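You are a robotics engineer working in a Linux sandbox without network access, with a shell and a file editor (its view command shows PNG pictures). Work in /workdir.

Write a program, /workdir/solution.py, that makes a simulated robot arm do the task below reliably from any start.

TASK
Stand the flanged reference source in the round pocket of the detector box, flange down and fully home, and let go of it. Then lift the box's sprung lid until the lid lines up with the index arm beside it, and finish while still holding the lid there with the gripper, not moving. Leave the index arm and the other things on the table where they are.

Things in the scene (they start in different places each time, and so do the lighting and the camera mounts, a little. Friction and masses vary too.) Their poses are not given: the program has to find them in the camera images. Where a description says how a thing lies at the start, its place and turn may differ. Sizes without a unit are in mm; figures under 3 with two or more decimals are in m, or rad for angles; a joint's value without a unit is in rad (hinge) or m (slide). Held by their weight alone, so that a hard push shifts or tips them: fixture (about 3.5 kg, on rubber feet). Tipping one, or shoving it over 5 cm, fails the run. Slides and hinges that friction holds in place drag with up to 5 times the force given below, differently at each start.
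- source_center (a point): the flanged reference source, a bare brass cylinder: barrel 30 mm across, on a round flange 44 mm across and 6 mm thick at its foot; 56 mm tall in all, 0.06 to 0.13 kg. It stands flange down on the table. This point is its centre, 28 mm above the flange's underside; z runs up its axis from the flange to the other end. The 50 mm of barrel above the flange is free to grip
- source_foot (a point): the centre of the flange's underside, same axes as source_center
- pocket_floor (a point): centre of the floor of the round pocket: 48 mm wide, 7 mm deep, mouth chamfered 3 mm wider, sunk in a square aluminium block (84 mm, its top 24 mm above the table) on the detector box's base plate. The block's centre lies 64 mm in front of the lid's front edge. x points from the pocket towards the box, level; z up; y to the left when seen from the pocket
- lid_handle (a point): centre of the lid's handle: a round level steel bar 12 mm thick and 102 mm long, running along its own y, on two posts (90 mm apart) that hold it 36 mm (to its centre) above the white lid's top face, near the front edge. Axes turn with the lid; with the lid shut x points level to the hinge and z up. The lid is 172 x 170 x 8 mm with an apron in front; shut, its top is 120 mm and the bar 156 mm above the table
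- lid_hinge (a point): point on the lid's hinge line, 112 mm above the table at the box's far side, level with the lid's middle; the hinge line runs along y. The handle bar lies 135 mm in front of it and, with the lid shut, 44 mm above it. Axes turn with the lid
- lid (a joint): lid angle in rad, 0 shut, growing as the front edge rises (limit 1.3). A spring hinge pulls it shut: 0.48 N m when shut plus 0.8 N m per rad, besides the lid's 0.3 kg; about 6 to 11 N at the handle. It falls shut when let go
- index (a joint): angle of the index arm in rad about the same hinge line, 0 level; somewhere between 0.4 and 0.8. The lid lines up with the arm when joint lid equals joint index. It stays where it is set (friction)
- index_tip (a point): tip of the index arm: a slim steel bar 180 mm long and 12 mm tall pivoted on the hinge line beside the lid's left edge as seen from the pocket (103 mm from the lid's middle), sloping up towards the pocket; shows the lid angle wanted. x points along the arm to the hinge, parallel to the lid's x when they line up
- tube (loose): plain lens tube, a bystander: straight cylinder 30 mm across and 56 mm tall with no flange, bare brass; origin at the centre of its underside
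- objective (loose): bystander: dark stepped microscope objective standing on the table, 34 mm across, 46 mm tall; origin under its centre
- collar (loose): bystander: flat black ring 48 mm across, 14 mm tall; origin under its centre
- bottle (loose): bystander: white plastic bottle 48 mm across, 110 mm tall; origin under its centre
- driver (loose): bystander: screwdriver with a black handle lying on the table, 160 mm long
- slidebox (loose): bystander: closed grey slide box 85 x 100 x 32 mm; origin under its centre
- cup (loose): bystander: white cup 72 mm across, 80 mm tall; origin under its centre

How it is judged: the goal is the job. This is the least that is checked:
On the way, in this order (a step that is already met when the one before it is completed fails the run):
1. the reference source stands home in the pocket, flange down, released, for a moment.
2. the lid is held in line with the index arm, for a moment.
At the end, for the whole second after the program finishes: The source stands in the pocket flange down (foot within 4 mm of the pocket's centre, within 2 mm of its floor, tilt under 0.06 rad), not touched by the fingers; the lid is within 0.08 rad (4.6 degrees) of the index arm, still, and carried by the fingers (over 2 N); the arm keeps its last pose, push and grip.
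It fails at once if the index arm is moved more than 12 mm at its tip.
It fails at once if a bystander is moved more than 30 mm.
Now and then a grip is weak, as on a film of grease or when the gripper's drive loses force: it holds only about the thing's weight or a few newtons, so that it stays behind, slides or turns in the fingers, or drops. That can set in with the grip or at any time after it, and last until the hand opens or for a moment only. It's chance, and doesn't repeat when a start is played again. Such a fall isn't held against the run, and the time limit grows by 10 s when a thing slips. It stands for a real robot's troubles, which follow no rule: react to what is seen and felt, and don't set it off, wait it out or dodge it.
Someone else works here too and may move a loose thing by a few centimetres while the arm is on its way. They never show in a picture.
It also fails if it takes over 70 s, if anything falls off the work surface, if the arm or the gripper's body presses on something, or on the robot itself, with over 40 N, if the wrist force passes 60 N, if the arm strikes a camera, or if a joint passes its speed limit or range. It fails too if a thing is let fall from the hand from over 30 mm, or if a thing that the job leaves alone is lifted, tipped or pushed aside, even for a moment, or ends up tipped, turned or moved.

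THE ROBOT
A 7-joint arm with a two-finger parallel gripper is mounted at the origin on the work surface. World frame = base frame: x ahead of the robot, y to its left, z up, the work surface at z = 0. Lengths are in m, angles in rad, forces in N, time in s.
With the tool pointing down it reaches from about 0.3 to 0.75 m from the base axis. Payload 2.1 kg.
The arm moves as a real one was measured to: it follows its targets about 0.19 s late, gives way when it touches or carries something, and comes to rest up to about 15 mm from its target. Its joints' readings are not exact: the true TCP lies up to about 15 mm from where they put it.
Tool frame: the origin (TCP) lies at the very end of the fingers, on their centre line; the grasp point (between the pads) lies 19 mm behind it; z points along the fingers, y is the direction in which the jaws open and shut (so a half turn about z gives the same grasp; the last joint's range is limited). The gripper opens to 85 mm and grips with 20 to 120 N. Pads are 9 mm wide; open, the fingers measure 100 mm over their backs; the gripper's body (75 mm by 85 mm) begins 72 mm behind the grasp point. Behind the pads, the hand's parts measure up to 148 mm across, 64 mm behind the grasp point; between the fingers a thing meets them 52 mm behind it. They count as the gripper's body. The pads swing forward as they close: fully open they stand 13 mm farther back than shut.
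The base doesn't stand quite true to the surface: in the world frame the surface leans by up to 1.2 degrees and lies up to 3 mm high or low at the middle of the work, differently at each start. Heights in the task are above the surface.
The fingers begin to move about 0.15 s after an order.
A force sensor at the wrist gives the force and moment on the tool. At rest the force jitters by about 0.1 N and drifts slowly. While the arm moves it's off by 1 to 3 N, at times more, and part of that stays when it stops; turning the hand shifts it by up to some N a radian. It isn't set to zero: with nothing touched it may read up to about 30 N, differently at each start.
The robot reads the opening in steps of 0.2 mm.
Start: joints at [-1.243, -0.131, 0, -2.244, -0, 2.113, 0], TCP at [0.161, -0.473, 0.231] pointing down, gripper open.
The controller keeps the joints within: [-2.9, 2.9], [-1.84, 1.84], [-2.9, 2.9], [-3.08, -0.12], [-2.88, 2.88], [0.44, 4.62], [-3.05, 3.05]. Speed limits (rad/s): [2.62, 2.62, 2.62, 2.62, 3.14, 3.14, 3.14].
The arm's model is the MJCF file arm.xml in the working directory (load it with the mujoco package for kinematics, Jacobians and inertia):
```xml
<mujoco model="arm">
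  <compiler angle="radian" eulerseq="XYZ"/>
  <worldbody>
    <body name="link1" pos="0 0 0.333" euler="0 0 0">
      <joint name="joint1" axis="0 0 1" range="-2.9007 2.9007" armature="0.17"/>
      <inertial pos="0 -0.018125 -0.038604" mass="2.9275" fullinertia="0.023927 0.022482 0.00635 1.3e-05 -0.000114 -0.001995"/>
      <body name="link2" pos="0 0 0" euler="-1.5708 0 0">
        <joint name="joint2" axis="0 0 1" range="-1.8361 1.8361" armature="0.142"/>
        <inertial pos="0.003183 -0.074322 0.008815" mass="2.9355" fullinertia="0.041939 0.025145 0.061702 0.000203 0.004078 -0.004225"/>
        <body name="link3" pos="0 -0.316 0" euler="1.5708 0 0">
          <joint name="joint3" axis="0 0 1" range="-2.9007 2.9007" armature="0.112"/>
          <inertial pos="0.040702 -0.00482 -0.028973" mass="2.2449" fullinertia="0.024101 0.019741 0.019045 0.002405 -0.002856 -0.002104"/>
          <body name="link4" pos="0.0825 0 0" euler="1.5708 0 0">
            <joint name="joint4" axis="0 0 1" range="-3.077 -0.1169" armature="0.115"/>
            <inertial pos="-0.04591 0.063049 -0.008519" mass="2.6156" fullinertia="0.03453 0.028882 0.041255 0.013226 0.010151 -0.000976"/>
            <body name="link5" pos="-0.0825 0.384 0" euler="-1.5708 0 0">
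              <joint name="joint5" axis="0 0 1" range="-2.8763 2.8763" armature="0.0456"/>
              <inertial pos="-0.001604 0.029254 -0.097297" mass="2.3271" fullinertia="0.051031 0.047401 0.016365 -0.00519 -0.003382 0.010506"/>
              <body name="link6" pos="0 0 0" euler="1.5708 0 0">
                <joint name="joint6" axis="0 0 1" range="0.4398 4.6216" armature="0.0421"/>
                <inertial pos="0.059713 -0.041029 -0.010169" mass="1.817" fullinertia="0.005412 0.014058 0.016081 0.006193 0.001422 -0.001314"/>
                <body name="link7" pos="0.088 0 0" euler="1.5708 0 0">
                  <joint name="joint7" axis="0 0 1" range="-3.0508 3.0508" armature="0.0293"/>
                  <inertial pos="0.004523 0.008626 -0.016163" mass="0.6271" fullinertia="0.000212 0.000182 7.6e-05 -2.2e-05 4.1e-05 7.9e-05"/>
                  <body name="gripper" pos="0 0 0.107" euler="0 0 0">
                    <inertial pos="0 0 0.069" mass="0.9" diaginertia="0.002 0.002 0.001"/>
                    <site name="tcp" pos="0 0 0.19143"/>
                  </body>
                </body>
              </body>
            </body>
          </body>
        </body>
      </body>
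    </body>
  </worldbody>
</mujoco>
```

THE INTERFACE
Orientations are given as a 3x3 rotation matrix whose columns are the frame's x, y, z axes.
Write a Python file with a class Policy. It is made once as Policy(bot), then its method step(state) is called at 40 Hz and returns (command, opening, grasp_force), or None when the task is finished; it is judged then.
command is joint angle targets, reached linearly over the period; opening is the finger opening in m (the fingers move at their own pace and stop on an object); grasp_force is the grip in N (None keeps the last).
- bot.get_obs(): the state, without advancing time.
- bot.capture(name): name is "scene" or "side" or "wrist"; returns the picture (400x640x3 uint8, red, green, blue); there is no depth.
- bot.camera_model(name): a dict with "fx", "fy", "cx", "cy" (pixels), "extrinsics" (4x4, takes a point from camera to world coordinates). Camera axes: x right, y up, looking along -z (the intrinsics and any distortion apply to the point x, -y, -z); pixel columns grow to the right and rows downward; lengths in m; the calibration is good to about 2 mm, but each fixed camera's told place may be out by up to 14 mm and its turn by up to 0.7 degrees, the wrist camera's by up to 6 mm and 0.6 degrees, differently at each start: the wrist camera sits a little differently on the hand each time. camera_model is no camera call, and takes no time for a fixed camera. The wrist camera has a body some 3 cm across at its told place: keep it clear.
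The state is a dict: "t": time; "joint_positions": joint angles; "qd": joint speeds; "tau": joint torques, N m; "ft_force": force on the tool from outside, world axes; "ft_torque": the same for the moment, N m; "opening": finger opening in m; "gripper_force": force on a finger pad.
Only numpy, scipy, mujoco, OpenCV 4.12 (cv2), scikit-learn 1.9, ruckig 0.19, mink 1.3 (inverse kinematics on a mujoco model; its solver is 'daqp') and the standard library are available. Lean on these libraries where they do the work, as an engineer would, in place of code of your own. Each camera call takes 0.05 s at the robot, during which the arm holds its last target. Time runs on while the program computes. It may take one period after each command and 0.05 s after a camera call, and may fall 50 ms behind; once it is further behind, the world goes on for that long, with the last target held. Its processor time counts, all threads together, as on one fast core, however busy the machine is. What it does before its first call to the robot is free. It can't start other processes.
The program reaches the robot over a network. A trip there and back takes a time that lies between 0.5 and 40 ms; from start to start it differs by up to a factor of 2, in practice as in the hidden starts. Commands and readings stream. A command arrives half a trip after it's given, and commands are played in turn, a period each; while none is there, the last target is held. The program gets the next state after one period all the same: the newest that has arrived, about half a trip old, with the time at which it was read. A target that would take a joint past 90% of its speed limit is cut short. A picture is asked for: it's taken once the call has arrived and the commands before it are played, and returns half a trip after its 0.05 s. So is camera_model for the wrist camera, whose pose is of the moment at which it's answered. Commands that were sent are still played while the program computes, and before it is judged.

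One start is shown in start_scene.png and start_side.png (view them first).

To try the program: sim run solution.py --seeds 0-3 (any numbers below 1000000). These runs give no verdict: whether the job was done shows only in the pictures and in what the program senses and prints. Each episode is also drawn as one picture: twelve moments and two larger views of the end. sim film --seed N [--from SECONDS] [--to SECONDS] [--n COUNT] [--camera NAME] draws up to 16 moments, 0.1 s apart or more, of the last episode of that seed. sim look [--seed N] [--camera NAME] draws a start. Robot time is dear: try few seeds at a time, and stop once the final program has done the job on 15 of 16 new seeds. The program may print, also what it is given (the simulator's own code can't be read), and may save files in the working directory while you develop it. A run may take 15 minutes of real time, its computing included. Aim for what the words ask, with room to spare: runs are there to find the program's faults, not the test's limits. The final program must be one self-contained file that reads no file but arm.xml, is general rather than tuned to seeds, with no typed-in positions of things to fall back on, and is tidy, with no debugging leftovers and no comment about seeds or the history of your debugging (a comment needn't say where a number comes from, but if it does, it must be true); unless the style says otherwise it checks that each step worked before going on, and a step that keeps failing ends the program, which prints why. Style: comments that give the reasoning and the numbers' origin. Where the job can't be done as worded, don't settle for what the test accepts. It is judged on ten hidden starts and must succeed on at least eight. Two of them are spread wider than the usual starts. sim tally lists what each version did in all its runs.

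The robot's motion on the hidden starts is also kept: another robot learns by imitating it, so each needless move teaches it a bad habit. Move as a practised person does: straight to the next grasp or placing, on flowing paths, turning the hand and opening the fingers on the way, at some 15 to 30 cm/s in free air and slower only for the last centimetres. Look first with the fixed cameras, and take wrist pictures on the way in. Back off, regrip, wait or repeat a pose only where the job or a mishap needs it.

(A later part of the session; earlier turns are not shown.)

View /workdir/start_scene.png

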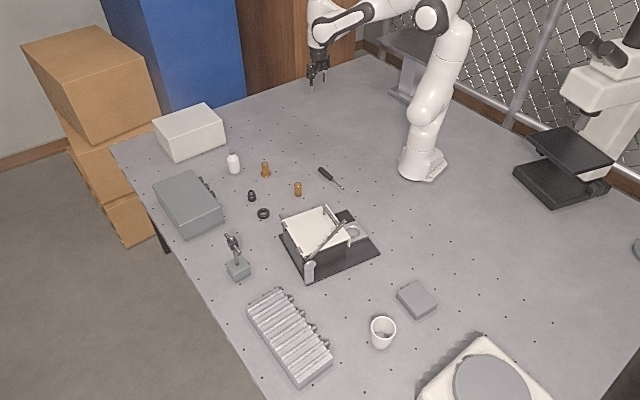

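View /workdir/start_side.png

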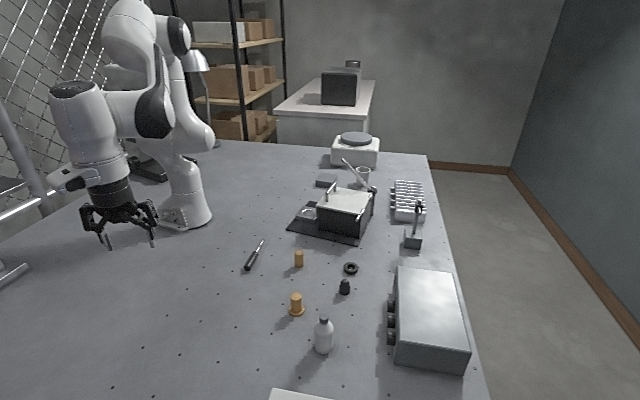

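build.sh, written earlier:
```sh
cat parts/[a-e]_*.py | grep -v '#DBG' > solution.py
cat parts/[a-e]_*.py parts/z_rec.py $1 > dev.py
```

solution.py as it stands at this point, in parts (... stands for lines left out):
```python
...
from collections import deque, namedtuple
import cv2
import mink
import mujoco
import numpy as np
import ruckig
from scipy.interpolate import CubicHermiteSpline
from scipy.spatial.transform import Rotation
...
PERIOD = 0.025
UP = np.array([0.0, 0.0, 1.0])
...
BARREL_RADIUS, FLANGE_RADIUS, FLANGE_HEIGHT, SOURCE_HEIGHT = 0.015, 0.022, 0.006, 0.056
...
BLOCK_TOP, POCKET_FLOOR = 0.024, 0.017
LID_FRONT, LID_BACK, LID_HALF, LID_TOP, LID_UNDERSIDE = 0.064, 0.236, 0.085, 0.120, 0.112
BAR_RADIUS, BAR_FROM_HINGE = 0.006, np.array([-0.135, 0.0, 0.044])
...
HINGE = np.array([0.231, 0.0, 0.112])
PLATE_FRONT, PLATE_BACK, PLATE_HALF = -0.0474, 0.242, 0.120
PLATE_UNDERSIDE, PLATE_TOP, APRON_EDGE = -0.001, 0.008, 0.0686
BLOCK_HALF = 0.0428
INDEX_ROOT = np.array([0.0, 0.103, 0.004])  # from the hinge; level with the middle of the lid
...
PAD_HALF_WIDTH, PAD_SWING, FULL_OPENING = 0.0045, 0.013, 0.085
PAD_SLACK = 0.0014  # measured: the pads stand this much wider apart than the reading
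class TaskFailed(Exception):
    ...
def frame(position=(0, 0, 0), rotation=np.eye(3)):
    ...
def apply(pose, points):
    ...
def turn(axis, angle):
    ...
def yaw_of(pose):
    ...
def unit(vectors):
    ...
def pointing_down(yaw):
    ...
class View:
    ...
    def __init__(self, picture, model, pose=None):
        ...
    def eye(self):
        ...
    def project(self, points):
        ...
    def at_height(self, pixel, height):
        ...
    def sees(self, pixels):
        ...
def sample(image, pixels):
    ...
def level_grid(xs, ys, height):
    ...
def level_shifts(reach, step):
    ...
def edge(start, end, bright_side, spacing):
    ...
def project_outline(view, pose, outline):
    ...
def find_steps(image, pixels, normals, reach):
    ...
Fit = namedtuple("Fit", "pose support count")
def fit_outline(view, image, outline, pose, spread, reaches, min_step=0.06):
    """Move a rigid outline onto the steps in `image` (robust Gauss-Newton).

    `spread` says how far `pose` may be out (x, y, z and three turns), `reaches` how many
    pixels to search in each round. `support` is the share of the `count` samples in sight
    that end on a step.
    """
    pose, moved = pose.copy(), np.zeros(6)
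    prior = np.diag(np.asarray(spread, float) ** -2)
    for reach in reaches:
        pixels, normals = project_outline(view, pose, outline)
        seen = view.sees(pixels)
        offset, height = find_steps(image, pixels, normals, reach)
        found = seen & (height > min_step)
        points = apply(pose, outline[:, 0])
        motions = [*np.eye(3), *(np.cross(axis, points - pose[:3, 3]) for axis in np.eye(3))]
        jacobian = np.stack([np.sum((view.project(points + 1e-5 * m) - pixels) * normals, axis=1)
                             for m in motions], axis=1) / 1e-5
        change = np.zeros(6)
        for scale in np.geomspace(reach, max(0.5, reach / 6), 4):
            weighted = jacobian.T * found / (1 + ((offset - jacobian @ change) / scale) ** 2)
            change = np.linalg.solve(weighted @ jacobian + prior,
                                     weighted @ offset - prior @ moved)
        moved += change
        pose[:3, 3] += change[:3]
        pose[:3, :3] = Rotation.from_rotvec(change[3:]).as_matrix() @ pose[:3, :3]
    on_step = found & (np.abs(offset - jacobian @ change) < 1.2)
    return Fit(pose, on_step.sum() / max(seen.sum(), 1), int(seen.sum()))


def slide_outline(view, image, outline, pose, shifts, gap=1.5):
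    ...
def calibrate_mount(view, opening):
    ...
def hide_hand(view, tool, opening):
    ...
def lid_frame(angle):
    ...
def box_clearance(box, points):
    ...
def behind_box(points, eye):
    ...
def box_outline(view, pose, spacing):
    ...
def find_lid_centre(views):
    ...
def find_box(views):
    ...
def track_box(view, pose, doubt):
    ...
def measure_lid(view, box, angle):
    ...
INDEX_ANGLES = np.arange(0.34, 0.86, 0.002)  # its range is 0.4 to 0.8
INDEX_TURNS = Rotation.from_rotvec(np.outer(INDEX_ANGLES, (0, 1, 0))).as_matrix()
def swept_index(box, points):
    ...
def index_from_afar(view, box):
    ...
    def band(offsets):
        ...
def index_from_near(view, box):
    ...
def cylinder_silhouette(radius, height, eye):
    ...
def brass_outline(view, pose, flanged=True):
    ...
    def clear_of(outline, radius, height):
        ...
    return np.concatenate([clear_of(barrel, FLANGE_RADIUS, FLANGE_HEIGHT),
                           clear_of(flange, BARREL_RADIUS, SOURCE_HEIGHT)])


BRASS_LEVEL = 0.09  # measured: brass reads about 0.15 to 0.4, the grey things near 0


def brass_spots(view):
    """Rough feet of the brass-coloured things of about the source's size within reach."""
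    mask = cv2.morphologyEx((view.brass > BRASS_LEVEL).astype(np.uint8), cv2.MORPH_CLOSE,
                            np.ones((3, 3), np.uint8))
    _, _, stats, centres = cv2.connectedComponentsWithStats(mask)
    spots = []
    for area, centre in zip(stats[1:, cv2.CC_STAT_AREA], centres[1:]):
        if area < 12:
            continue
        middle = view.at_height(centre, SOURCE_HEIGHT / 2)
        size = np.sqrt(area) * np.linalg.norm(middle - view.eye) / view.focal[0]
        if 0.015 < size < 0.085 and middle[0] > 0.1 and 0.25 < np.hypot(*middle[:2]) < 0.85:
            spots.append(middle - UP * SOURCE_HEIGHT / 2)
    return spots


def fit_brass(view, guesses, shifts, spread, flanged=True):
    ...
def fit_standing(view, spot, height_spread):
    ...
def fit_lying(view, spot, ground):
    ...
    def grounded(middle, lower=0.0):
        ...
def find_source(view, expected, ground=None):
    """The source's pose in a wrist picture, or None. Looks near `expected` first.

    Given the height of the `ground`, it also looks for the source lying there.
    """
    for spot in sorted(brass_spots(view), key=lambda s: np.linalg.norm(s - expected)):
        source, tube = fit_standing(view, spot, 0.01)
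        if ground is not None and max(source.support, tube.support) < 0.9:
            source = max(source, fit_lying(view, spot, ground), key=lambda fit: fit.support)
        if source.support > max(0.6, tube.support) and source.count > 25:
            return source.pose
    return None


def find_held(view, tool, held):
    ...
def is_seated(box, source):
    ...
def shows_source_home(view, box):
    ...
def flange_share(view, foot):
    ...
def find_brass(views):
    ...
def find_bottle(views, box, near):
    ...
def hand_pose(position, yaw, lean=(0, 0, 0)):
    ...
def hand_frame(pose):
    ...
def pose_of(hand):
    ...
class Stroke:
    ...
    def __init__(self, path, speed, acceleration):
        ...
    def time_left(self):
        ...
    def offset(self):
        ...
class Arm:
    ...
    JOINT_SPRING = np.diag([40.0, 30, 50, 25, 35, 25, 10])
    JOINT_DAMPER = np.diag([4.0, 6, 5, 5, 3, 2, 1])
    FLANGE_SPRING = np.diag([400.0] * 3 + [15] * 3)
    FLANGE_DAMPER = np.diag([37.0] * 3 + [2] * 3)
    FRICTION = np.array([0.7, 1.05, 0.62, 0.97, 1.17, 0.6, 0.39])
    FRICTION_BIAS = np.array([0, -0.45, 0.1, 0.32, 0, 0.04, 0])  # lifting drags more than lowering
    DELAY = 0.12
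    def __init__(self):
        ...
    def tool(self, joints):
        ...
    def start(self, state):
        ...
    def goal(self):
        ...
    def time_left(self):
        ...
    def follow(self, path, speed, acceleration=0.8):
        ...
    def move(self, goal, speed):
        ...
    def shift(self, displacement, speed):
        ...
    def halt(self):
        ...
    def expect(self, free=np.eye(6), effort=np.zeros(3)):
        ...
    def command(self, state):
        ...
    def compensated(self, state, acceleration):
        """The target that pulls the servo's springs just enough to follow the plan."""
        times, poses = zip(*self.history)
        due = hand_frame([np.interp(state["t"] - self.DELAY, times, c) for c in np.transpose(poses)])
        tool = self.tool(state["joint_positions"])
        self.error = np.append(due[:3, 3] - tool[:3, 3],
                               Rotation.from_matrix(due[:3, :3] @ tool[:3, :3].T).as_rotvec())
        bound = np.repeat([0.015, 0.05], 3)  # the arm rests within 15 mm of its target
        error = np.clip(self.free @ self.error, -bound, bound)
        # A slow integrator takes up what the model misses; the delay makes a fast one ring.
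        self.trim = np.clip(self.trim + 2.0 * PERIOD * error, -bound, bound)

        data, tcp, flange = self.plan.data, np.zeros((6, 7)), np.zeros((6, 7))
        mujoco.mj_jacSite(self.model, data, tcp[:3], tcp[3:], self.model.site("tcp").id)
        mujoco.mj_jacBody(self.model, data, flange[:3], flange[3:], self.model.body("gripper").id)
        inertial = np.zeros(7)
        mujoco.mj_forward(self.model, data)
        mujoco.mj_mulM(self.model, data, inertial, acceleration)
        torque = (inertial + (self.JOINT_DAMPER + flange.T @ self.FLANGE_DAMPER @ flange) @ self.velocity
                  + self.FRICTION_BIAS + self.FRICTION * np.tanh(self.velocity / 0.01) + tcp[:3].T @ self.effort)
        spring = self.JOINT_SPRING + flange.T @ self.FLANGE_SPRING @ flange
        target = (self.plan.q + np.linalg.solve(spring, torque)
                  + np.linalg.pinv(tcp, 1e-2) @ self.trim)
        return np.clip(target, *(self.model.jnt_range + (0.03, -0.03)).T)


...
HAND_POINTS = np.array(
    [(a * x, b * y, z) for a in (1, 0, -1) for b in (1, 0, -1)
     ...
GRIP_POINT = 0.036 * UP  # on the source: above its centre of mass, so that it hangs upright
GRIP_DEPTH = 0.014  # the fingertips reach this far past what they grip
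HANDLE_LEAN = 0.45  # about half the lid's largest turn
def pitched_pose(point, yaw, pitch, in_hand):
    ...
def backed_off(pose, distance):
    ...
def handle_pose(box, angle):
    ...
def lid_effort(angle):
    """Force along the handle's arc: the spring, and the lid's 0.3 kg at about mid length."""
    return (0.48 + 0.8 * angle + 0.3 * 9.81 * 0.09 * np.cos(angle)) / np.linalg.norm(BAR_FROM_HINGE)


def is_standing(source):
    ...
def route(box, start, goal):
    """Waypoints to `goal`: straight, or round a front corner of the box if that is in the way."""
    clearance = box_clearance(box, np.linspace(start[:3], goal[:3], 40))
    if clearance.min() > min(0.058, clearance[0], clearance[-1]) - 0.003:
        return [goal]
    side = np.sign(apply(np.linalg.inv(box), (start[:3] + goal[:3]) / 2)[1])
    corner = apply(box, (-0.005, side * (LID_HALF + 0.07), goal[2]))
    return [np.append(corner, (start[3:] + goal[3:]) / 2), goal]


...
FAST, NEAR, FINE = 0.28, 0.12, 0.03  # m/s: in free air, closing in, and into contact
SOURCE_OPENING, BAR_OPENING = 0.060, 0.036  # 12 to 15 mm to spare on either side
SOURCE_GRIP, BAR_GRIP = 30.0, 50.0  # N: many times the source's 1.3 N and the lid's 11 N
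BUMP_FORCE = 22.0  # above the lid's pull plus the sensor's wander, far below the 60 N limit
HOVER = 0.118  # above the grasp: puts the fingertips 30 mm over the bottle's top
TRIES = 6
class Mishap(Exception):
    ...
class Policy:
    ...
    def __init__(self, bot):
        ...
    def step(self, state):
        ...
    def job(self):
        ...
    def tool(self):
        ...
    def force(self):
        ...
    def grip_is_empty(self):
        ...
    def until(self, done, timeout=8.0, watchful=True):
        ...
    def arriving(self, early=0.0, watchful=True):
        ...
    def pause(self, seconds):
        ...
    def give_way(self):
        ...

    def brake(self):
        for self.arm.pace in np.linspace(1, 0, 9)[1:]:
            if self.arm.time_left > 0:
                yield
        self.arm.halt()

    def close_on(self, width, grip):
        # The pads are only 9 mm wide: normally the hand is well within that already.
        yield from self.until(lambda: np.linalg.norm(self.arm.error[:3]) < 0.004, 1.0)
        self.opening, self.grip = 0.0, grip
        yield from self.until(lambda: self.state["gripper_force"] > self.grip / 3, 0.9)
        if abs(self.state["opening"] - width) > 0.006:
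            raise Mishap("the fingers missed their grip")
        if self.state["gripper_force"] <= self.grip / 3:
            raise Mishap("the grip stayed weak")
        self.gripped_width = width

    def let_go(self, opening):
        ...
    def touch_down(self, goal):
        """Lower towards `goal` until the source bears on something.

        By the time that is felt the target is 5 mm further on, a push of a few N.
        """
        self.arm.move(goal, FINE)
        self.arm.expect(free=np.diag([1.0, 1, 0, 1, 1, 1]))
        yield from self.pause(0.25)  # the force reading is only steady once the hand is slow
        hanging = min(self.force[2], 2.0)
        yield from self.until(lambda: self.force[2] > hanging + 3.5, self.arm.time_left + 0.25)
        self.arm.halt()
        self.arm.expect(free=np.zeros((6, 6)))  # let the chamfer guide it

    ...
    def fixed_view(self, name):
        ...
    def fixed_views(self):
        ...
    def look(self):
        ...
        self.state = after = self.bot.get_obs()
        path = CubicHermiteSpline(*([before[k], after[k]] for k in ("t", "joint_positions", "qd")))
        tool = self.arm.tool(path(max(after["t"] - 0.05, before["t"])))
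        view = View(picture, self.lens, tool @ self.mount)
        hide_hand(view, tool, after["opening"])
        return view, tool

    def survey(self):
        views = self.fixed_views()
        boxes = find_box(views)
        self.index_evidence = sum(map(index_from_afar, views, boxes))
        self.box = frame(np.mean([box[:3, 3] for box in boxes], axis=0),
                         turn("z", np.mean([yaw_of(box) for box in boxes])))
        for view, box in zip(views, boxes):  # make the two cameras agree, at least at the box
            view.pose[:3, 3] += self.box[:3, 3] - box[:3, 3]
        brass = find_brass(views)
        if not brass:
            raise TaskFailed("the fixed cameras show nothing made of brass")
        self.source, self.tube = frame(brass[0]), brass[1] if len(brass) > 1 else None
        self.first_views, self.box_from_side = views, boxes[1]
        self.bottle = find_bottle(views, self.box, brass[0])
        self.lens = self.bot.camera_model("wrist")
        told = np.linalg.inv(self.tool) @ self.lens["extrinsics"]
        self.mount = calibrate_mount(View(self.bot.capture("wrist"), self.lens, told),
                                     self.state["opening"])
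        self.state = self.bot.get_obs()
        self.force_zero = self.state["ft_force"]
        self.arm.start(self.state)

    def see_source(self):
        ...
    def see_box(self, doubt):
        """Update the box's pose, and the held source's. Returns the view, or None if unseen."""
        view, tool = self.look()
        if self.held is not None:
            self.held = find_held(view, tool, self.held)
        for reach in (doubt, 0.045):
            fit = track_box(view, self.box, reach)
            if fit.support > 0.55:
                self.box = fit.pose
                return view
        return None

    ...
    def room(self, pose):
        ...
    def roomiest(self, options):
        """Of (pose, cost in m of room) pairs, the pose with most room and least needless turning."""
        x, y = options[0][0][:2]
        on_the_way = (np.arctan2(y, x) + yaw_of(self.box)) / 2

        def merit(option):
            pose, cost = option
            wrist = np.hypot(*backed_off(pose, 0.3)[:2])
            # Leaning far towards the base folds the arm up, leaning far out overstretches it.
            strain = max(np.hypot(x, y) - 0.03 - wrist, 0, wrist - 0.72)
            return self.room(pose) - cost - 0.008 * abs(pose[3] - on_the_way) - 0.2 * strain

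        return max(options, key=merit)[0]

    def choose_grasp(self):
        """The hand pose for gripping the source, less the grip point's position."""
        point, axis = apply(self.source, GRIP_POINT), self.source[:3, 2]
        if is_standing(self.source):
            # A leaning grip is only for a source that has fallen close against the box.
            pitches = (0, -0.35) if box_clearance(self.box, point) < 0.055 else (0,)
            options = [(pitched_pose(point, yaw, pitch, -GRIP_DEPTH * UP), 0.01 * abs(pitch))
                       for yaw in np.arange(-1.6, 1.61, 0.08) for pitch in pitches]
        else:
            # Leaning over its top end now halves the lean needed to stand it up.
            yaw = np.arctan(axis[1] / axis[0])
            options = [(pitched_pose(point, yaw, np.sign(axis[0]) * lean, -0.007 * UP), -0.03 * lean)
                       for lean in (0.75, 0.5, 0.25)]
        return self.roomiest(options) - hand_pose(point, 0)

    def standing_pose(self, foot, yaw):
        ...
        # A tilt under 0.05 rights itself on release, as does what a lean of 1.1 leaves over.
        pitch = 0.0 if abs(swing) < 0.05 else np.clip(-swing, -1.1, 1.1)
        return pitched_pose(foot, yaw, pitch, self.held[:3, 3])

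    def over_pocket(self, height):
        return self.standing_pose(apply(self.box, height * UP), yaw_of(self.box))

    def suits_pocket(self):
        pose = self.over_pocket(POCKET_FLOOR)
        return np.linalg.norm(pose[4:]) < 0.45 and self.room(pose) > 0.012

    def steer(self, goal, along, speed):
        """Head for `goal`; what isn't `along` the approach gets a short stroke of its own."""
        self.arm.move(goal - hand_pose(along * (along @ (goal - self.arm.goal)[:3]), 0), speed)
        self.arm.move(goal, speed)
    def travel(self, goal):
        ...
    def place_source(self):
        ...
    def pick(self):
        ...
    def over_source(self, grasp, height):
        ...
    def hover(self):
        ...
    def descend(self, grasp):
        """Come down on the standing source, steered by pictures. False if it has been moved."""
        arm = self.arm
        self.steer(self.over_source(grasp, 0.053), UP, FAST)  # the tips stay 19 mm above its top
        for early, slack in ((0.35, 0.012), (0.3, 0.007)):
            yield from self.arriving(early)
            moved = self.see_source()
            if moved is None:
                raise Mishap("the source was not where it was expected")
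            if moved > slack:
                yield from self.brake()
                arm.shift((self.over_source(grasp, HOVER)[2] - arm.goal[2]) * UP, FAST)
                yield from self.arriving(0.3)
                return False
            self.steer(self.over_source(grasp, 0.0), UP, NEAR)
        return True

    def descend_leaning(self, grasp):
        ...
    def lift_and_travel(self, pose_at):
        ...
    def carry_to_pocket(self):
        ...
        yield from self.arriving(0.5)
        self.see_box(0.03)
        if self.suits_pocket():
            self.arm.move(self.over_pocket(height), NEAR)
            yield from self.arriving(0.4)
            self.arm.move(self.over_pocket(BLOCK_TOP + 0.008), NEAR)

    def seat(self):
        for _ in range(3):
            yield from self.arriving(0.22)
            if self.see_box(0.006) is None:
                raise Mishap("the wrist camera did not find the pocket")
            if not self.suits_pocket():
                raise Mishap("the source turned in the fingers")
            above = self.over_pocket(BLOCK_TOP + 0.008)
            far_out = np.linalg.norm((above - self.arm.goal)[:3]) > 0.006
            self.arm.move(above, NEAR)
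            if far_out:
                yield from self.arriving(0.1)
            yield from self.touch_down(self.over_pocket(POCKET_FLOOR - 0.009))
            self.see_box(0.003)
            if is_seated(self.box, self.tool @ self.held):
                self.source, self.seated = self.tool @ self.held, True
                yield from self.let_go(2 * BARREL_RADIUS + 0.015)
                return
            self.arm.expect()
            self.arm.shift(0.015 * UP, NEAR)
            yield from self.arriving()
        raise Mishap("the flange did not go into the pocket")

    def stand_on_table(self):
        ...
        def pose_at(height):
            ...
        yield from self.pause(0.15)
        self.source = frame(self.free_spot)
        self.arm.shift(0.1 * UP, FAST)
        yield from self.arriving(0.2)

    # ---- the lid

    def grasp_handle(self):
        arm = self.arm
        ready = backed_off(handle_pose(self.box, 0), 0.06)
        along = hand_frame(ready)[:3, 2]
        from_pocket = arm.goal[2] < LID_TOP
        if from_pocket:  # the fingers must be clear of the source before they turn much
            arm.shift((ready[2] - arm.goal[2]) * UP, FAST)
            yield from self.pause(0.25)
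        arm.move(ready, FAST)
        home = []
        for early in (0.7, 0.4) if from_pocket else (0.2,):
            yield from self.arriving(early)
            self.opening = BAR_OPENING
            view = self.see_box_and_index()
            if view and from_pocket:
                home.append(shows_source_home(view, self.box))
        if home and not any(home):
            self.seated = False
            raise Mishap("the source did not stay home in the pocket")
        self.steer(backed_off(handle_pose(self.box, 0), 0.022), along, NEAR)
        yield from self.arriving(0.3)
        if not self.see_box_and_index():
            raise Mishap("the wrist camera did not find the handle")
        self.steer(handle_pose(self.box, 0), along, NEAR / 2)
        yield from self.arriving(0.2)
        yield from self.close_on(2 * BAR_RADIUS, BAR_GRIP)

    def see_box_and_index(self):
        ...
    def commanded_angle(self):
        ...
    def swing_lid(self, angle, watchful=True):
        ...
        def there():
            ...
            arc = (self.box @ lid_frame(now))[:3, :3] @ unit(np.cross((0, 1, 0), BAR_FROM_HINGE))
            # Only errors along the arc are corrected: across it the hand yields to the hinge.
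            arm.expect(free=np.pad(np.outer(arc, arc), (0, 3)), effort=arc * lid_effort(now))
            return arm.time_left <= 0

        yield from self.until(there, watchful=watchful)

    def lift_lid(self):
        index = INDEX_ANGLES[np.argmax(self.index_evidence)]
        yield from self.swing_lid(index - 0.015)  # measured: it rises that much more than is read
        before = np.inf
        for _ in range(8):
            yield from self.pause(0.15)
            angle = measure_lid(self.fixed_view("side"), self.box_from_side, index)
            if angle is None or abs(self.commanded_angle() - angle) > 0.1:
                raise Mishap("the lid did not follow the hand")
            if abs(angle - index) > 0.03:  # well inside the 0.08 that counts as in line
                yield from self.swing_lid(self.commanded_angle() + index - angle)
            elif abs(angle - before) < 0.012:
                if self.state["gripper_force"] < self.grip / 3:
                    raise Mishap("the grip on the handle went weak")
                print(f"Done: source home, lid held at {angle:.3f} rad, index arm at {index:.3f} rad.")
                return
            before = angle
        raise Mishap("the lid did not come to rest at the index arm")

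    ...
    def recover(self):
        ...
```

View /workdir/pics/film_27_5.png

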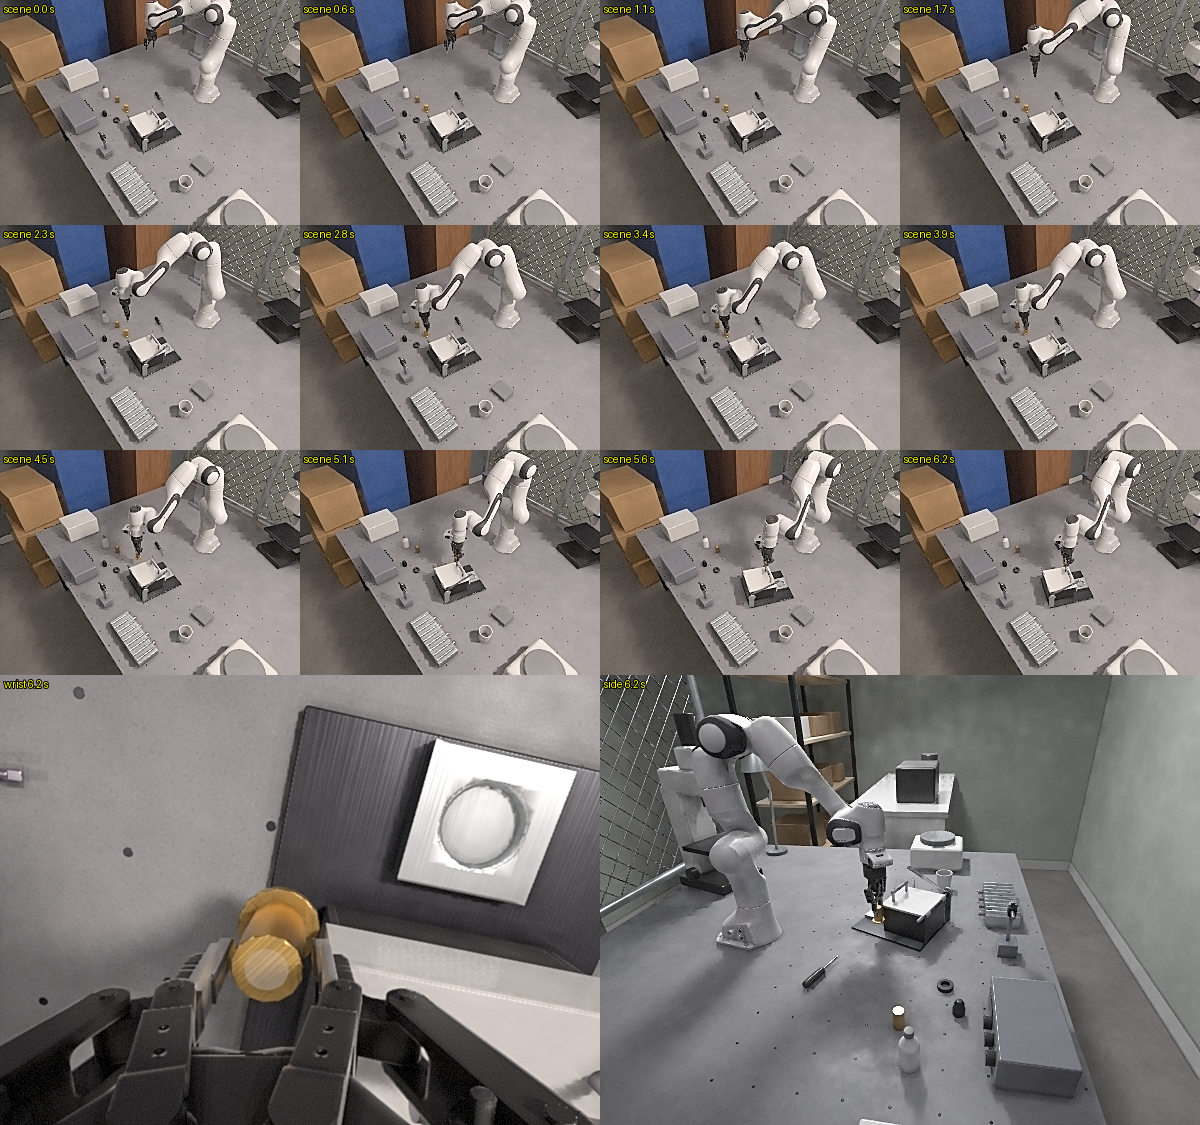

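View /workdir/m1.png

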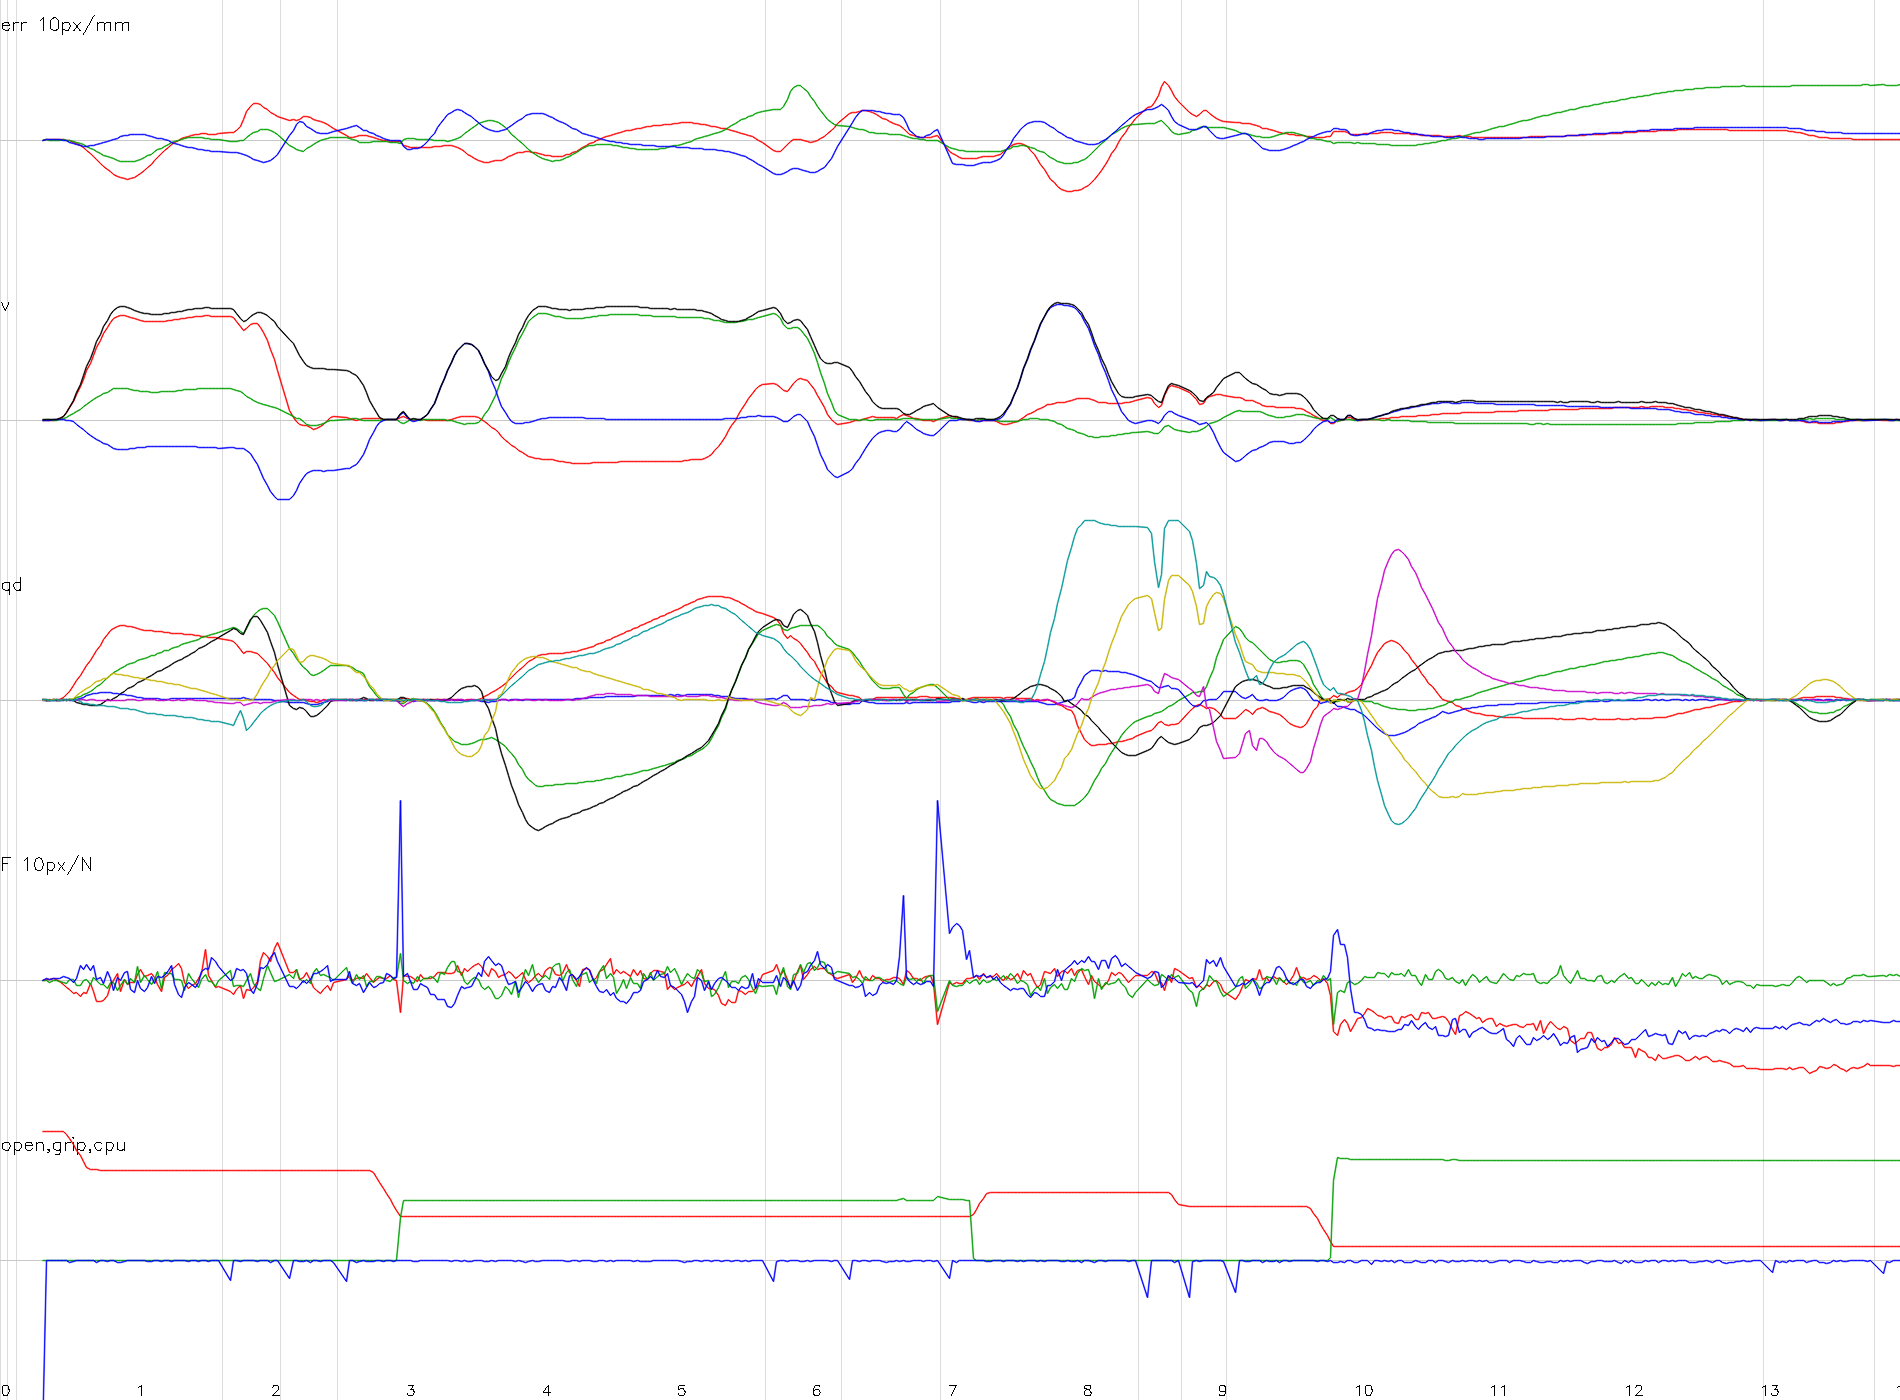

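```bash
cd /workdir && cat ed.py; cat > edit_final.py <<'P'
from ed import F
e=F('e_policy')
e.R('''        for self.arm.pace in np.linspace(1, 0, 9)[1:]:
            if''','''        """Come to a stop along the path within 0.2 s."""
        for pace in np.linspace(1, 0, 9)[1:]:
            self.arm.pace = pace
            if''')
e.R('''        yield from self.swing_lid(index - 0.015)  # measured: it rises that much more than is read
''','''        # Measured with the side camera: on average the lid rises 0.015 more than it is sent.
        yield from self.swing_lid(index - 0.015)
''')
e.R('''            elif abs(angle - before) < 0.012:
''','''            elif abs(angle - before) < 0.012:  # two pictures agree, so it isn't sliding
''')
e.R('''                print(f"Done: source home, lid held at {angle:.3f} rad, index arm at {index:.3f} rad.")''',
'''                print(f"Done: source home, lid held at {angle:.3f} rad, index at {index:.3f} rad.")''')
e.R('''TRIES = 6
''','''TRIES = 6  # a clean run takes about 14 s of the 70 allowed
''')
e.R('''    if clearance.min() > min(0.058, clearance[0], clearance[-1]) - 0.003:
''','''    # The pocket itself is only 64 mm from the box, so the way there can't ask for more.
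    if clearance.min() > min(0.058, clearance[0], clearance[-1]) - 0.003:
''')
e.R('''    def close_on(self, width, grip):
''','''    def close_on(self, width, grip):
        """Grip a thing, and check by the opening and the pads' force that it is held."""
''')
e.R('''        hanging = min(self.force[2], 2.0)
''','''        hanging = min(self.force[2], 2.0)  # more than that would be contact already
        # 3.5 N is just above the 1 to 3 N by which the sensor is off while the arm moves.
''')
e.R('''    def survey(self):
''','''    def survey(self):
        """Take the layout from the fixed cameras and calibrate the wrist camera, before moving."""
''')
e.R('''        for reach in (doubt, 0.045):
''','''        for reach in (doubt, 0.045):  # then as far as the cameras' and the joints' errors add up to
''')
e.R('''    def suits_pocket(self):
''','''    def suits_pocket(self):
        """Whether the source, as it is held, can be stood in the pocket clear of the box."""
''')
e.R('''        for early, slack in ((0.35, 0.012), (0.3, 0.007)):
''','''        # `slack` is how far it can still be steered before the tips come level with its top.
        for early, slack in ((0.35, 0.012), (0.3, 0.007)):
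''')
e.R('''    def seat(self):
''','''    def seat(self):
        """Line the flange up 8 mm over the block, lower it by feel, and let go if it is home."""
''')
e.R('''            if far_out:
''','''            if far_out:  # too much to take up on the way down
''')
e.R('''            yield from self.touch_down(self.over_pocket(POCKET_FLOOR - 0.009))
''','''            # Aim below the floor by twice the 4 mm to which heights are seen.
            yield from self.touch_down(self.over_pocket(POCKET_FLOOR - 0.009))
''')
e.R('''    def grasp_handle(self):
''','''    def grasp_handle(self):
        """Go to the bar. The pictures on the way also show the index arm and the seated source."""
''')
e.R('''    def lift_lid(self):
''','''    def lift_lid(self):
        """Raise the lid to the index arm, and check with the side camera that it rests there."""
''')
e.R('''        return (0.48''','''        return (0.48''') if 0 else None
e.R('''    return (0.48 + 0.8 * angle + 0.3 * 9.81 * 0.09 * np.cos(angle)) / np.linalg.norm(BAR_FROM_HINGE)
''','''    moment = 0.48 + 0.8 * angle + 0.3 * 9.81 * 0.09 * np.cos(angle)
    return moment / np.linalg.norm(BAR_FROM_HINGE)
''')
e.R('''"""Of (pose, cost in m of room) pairs, the pose with most room and least needless turning."""''','''"""Of (pose, cost in m of room) pairs, the pose with most room and least turning."""''')
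e.R('''            options = [(pitched_pose(point, yaw, np.sign(axis[0]) * lean, -0.007 * UP), -0.03 * lean)
                       for lean in (0.75, 0.5, 0.25)]''','''            # The grip is shallow, to keep the fingertips off the table.
            options = [(pitched_pose(point, yaw, pitch, -0.007 * UP), -0.03 * abs(pitch))
                       for pitch in np.sign(axis[0]) * np.array([0.75, 0.5, 0.25])]''')
b=F('b_view')
b.R('''    that end on a step.
''','''    that end on a step. Measured, a right fit mostly has 0.7 to 1; the callers' thresholds
    lie below that to allow for hidden parts and glints.
''')
d=F('d_motion')
d.R('''        torque = (inertial + (self.JOINT_DAMPER + flange.T @ self.FLANGE_DAMPER @ flange) @ self.velocity
                  + self.FRICTION_BIAS + self.FRICTION * np.tanh(self.velocity / 0.01) + tcp[:3].T @ self.effort)
        spring = self.JOINT_SPRING + flange.T @ self.FLANGE_SPRING @ flange
''','''        spring = self.JOINT_SPRING + flange.T @ self.FLANGE_SPRING @ flange
        damper = self.JOINT_DAMPER + flange.T @ self.FLANGE_DAMPER @ flange
        friction = self.FRICTION_BIAS + self.FRICTION * np.tanh(self.velocity / 0.01)
        torque = inertial + damper @ self.velocity + friction + tcp[:3].T @ self.effort
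''')
P
python edit_final.py; sh build.sh; awk 'length>100{print FILENAME": "FNR": "length": "$0}' solution.py; grep -n -i -E 'DBG|P6|seed|print\(|open\(' solution.py
python - <<'P'
import ast,re,collections
s=open('/workdir/solution.py').read();t=ast.parse(s)
st=collections.Counter();ld=collections.Counter()
for n in ast.walk(t):
    if isinstance(n,ast.Name): (ld if isinstance(n.ctx,ast.Load) else st)[n.id]+=1
    if isinstance(n,ast.Attribute): (ld if isinstance(n.ctx,ast.Load) else st)[n.attr]+=1
    if isinstance(n,(ast.FunctionDef,ast.ClassDef)): st[n.name]+=1
    if isinstance(n,ast.arg): st[n.arg]+=1
print([k for k in st if not ld[k]])
for f in ast.walk(t):
    if isinstance(f,ast.FunctionDef):
        a={n.id for n in ast.walk(f) if isinstance(n,ast.Name) and isinstance(n.ctx,ast.Store)}|{n.arg for n in ast.walk(f) if isinstance(n,ast.arg)}
        l={n.id for n in ast.walk(f) if isinstance(n,ast.Name) and isinstance(n.ctx,ast.Load)}
        if a-l-{'_','self'}: print(f.name,a-l)
P
```

```text
class F:
    def __init__(s,n): s.n=f'parts/{n}.py';s.s=open(s.n).read()
    def R(s,a,b): assert a in s.s,a;s.s=s.s.replace(a,b);s.w()
    def B(s,a,b,c): i=s.s.index(a);j=s.s.index(b,i);s.s=s.s[:i]+c+s.s[j:];s.w()
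    def w(s): open(s.n,'w').write(s.s)
solution.py: 94: 103:         self.brass = (yellow - blue) / (np.maximum(yellow + blue, 1.7 * np.median(yellow[table])) + 40)
solution.py: 340: 106:         edge((LID_FRONT + 0.01, near, LID_UNDERSIDE), (LID_BACK - 0.025, near, LID_UNDERSIDE), UP, 0.002),
solution.py: 344: 103:     fit = fit_outline(view, view.light, outline, pose, (0.003,) * 3 + (0.01, 0.1, 0.002), (4, 3, 2, 2))
solution.py: 496: 101:     guesses = [frame(grounded(spot + half, 0.007), turn("z", heading) @ turn("y", np.pi / 2 + droop))
solution.py: 742: 101:         due = hand_frame([np.interp(state["t"] - self.DELAY, times, c) for c in np.transpose(poses)])
solution.py: 1362: 101:                  if self.tube is None or not self.handled or np.linalg.norm(spot - self.tube) > 0.04]
864:            print(f"Giving up: {failure}.")
882:                print(f"At {self.state['t']:.1f} s {trouble}.")
1326:                print(f"Done: source home, lid held at {angle:.3f} rad, index at {index:.3f} rad.")
['Policy', '__init__', '_', 'max_jerk', 'current_position', 'target_position', 'max_velocity', 'max_acceleration']
```

```bash
cd /workdir && cat > edit_final2.py <<'P'
from ed import F
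b=F('b_view')
b.R('''        self.brass = (yellow - blue) / (np.maximum(yellow + blue, 1.7 * np.median(yellow[table])) + 40)
''','''        floor = 1.7 * np.median(yellow[table])
        self.brass = (yellow - blue) / (np.maximum(yellow + blue, floor) + 40)
''')
c=F('c_percept')
c.R('''        edge((LID_FRONT + 0.01, near, LID_UNDERSIDE), (LID_BACK - 0.025, near, LID_UNDERSIDE), UP, 0.002),
''','''        edge((LID_FRONT + 0.01, near, LID_UNDERSIDE), (LID_BACK - 0.025, near, LID_UNDERSIDE),
             UP, 0.002),
''')
c.R('''outline, pose, (0.003,) * 3 + (0.01, 0.1, 0.002), (4, 3, 2, 2))''','''outline, pose,
                      (0.003, 0.003, 0.003, 0.01, 0.1, 0.002), (4, 3, 2, 2))''')
c.R('''    guesses = [frame(grounded(spot + half, 0.007), turn("z", heading) @ turn("y", np.pi / 2 + droop))
               @ frame(-half) for heading in''','''    start = grounded(spot + half, 0.007)
    guesses = [frame(start, turn("z", heading) @ turn("y", np.pi / 2 + droop)) @ frame(-half)
               for heading in''')
d=F('d_motion')
d.R('''        due = hand_frame([np.interp(state["t"] - self.DELAY, times, c) for c in np.transpose(poses)])
''','''        due = hand_frame([np.interp(state["t"] - self.DELAY, times, coordinate)
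                          for coordinate in np.transpose(poses)])
''')
e=F('e_policy')
e.R('''brass_spots(view)
                 if self.tube is None or not self.handled or np.linalg.norm(spot - self.tube) > 0.04]
''','''brass_spots(view)]
        if self.handled and self.tube is not None:  # only then is it sure which is the tube
            spots = [spot for spot in spots if np.linalg.norm(spot - self.tube) > 0.04]
''')
P
grep -c 'within 0.2 s' parts/e_policy.py; python edit_final2.py && sh build.sh; awk 'length>100{print FNR": "length}' solution.py; md5sum solution.py; sim run solution.py --seeds 200-203
```

```text
1
ba0315e6a3d488e1602b44698e49a3ed  solution.py
seed 200: ran (16.23 s, 0.14 s of it while the program computed)
  peaks (forces smoothed over 0.04 s; joint_speed as a share of its limit): {'wrist_N': 9.22, 'joint_speed': 0.42}
  printed:
    Done: source home, lid held at 0.636 rad, index at 0.628 rad.
seed 201: ran (14.8 s, 0.13 s of it while the program computed)
  peaks (forces smoothed over 0.04 s; joint_speed as a share of its limit): {'wrist_N': 9.71, 'joint_speed': 0.43}
  printed:
    Done: source home, lid held at 0.662 rad, index at 0.664 rad.
seed 202: ran (12.94 s, 0.15 s of it while the program computed)
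  peaks (forces smoothed over 0.04 s; joint_speed as a share of its limit): {'wrist_N': 9.87, 'joint_speed': 0.46}
  printed:
    Done: source home, lid held at 0.509 rad, index at 0.516 rad.
seed 203: ran (13.95 s, 0.14 s of it while the program computed)
  peaks (forces smoothed over 0.04 s; joint_speed as a share of its limit): {'wrist_N': 8.27, 'joint_speed': 0.43}; upsets: ['source was moved 23 mm at 2.2 s']
  printed:
    Done: source home, lid held at 0.523 rad, index at 0.518 rad.
seed 200 drawn, picture: /workdir/pics/film_50_200.png
seed 201 drawn, picture: /workdir/pics/film_50_201.png
seed 202 drawn, picture: /workdir/pics/film_50_202.png
seed 203 drawn, picture: /workdir/pics/film_50_203.png
4 run
```

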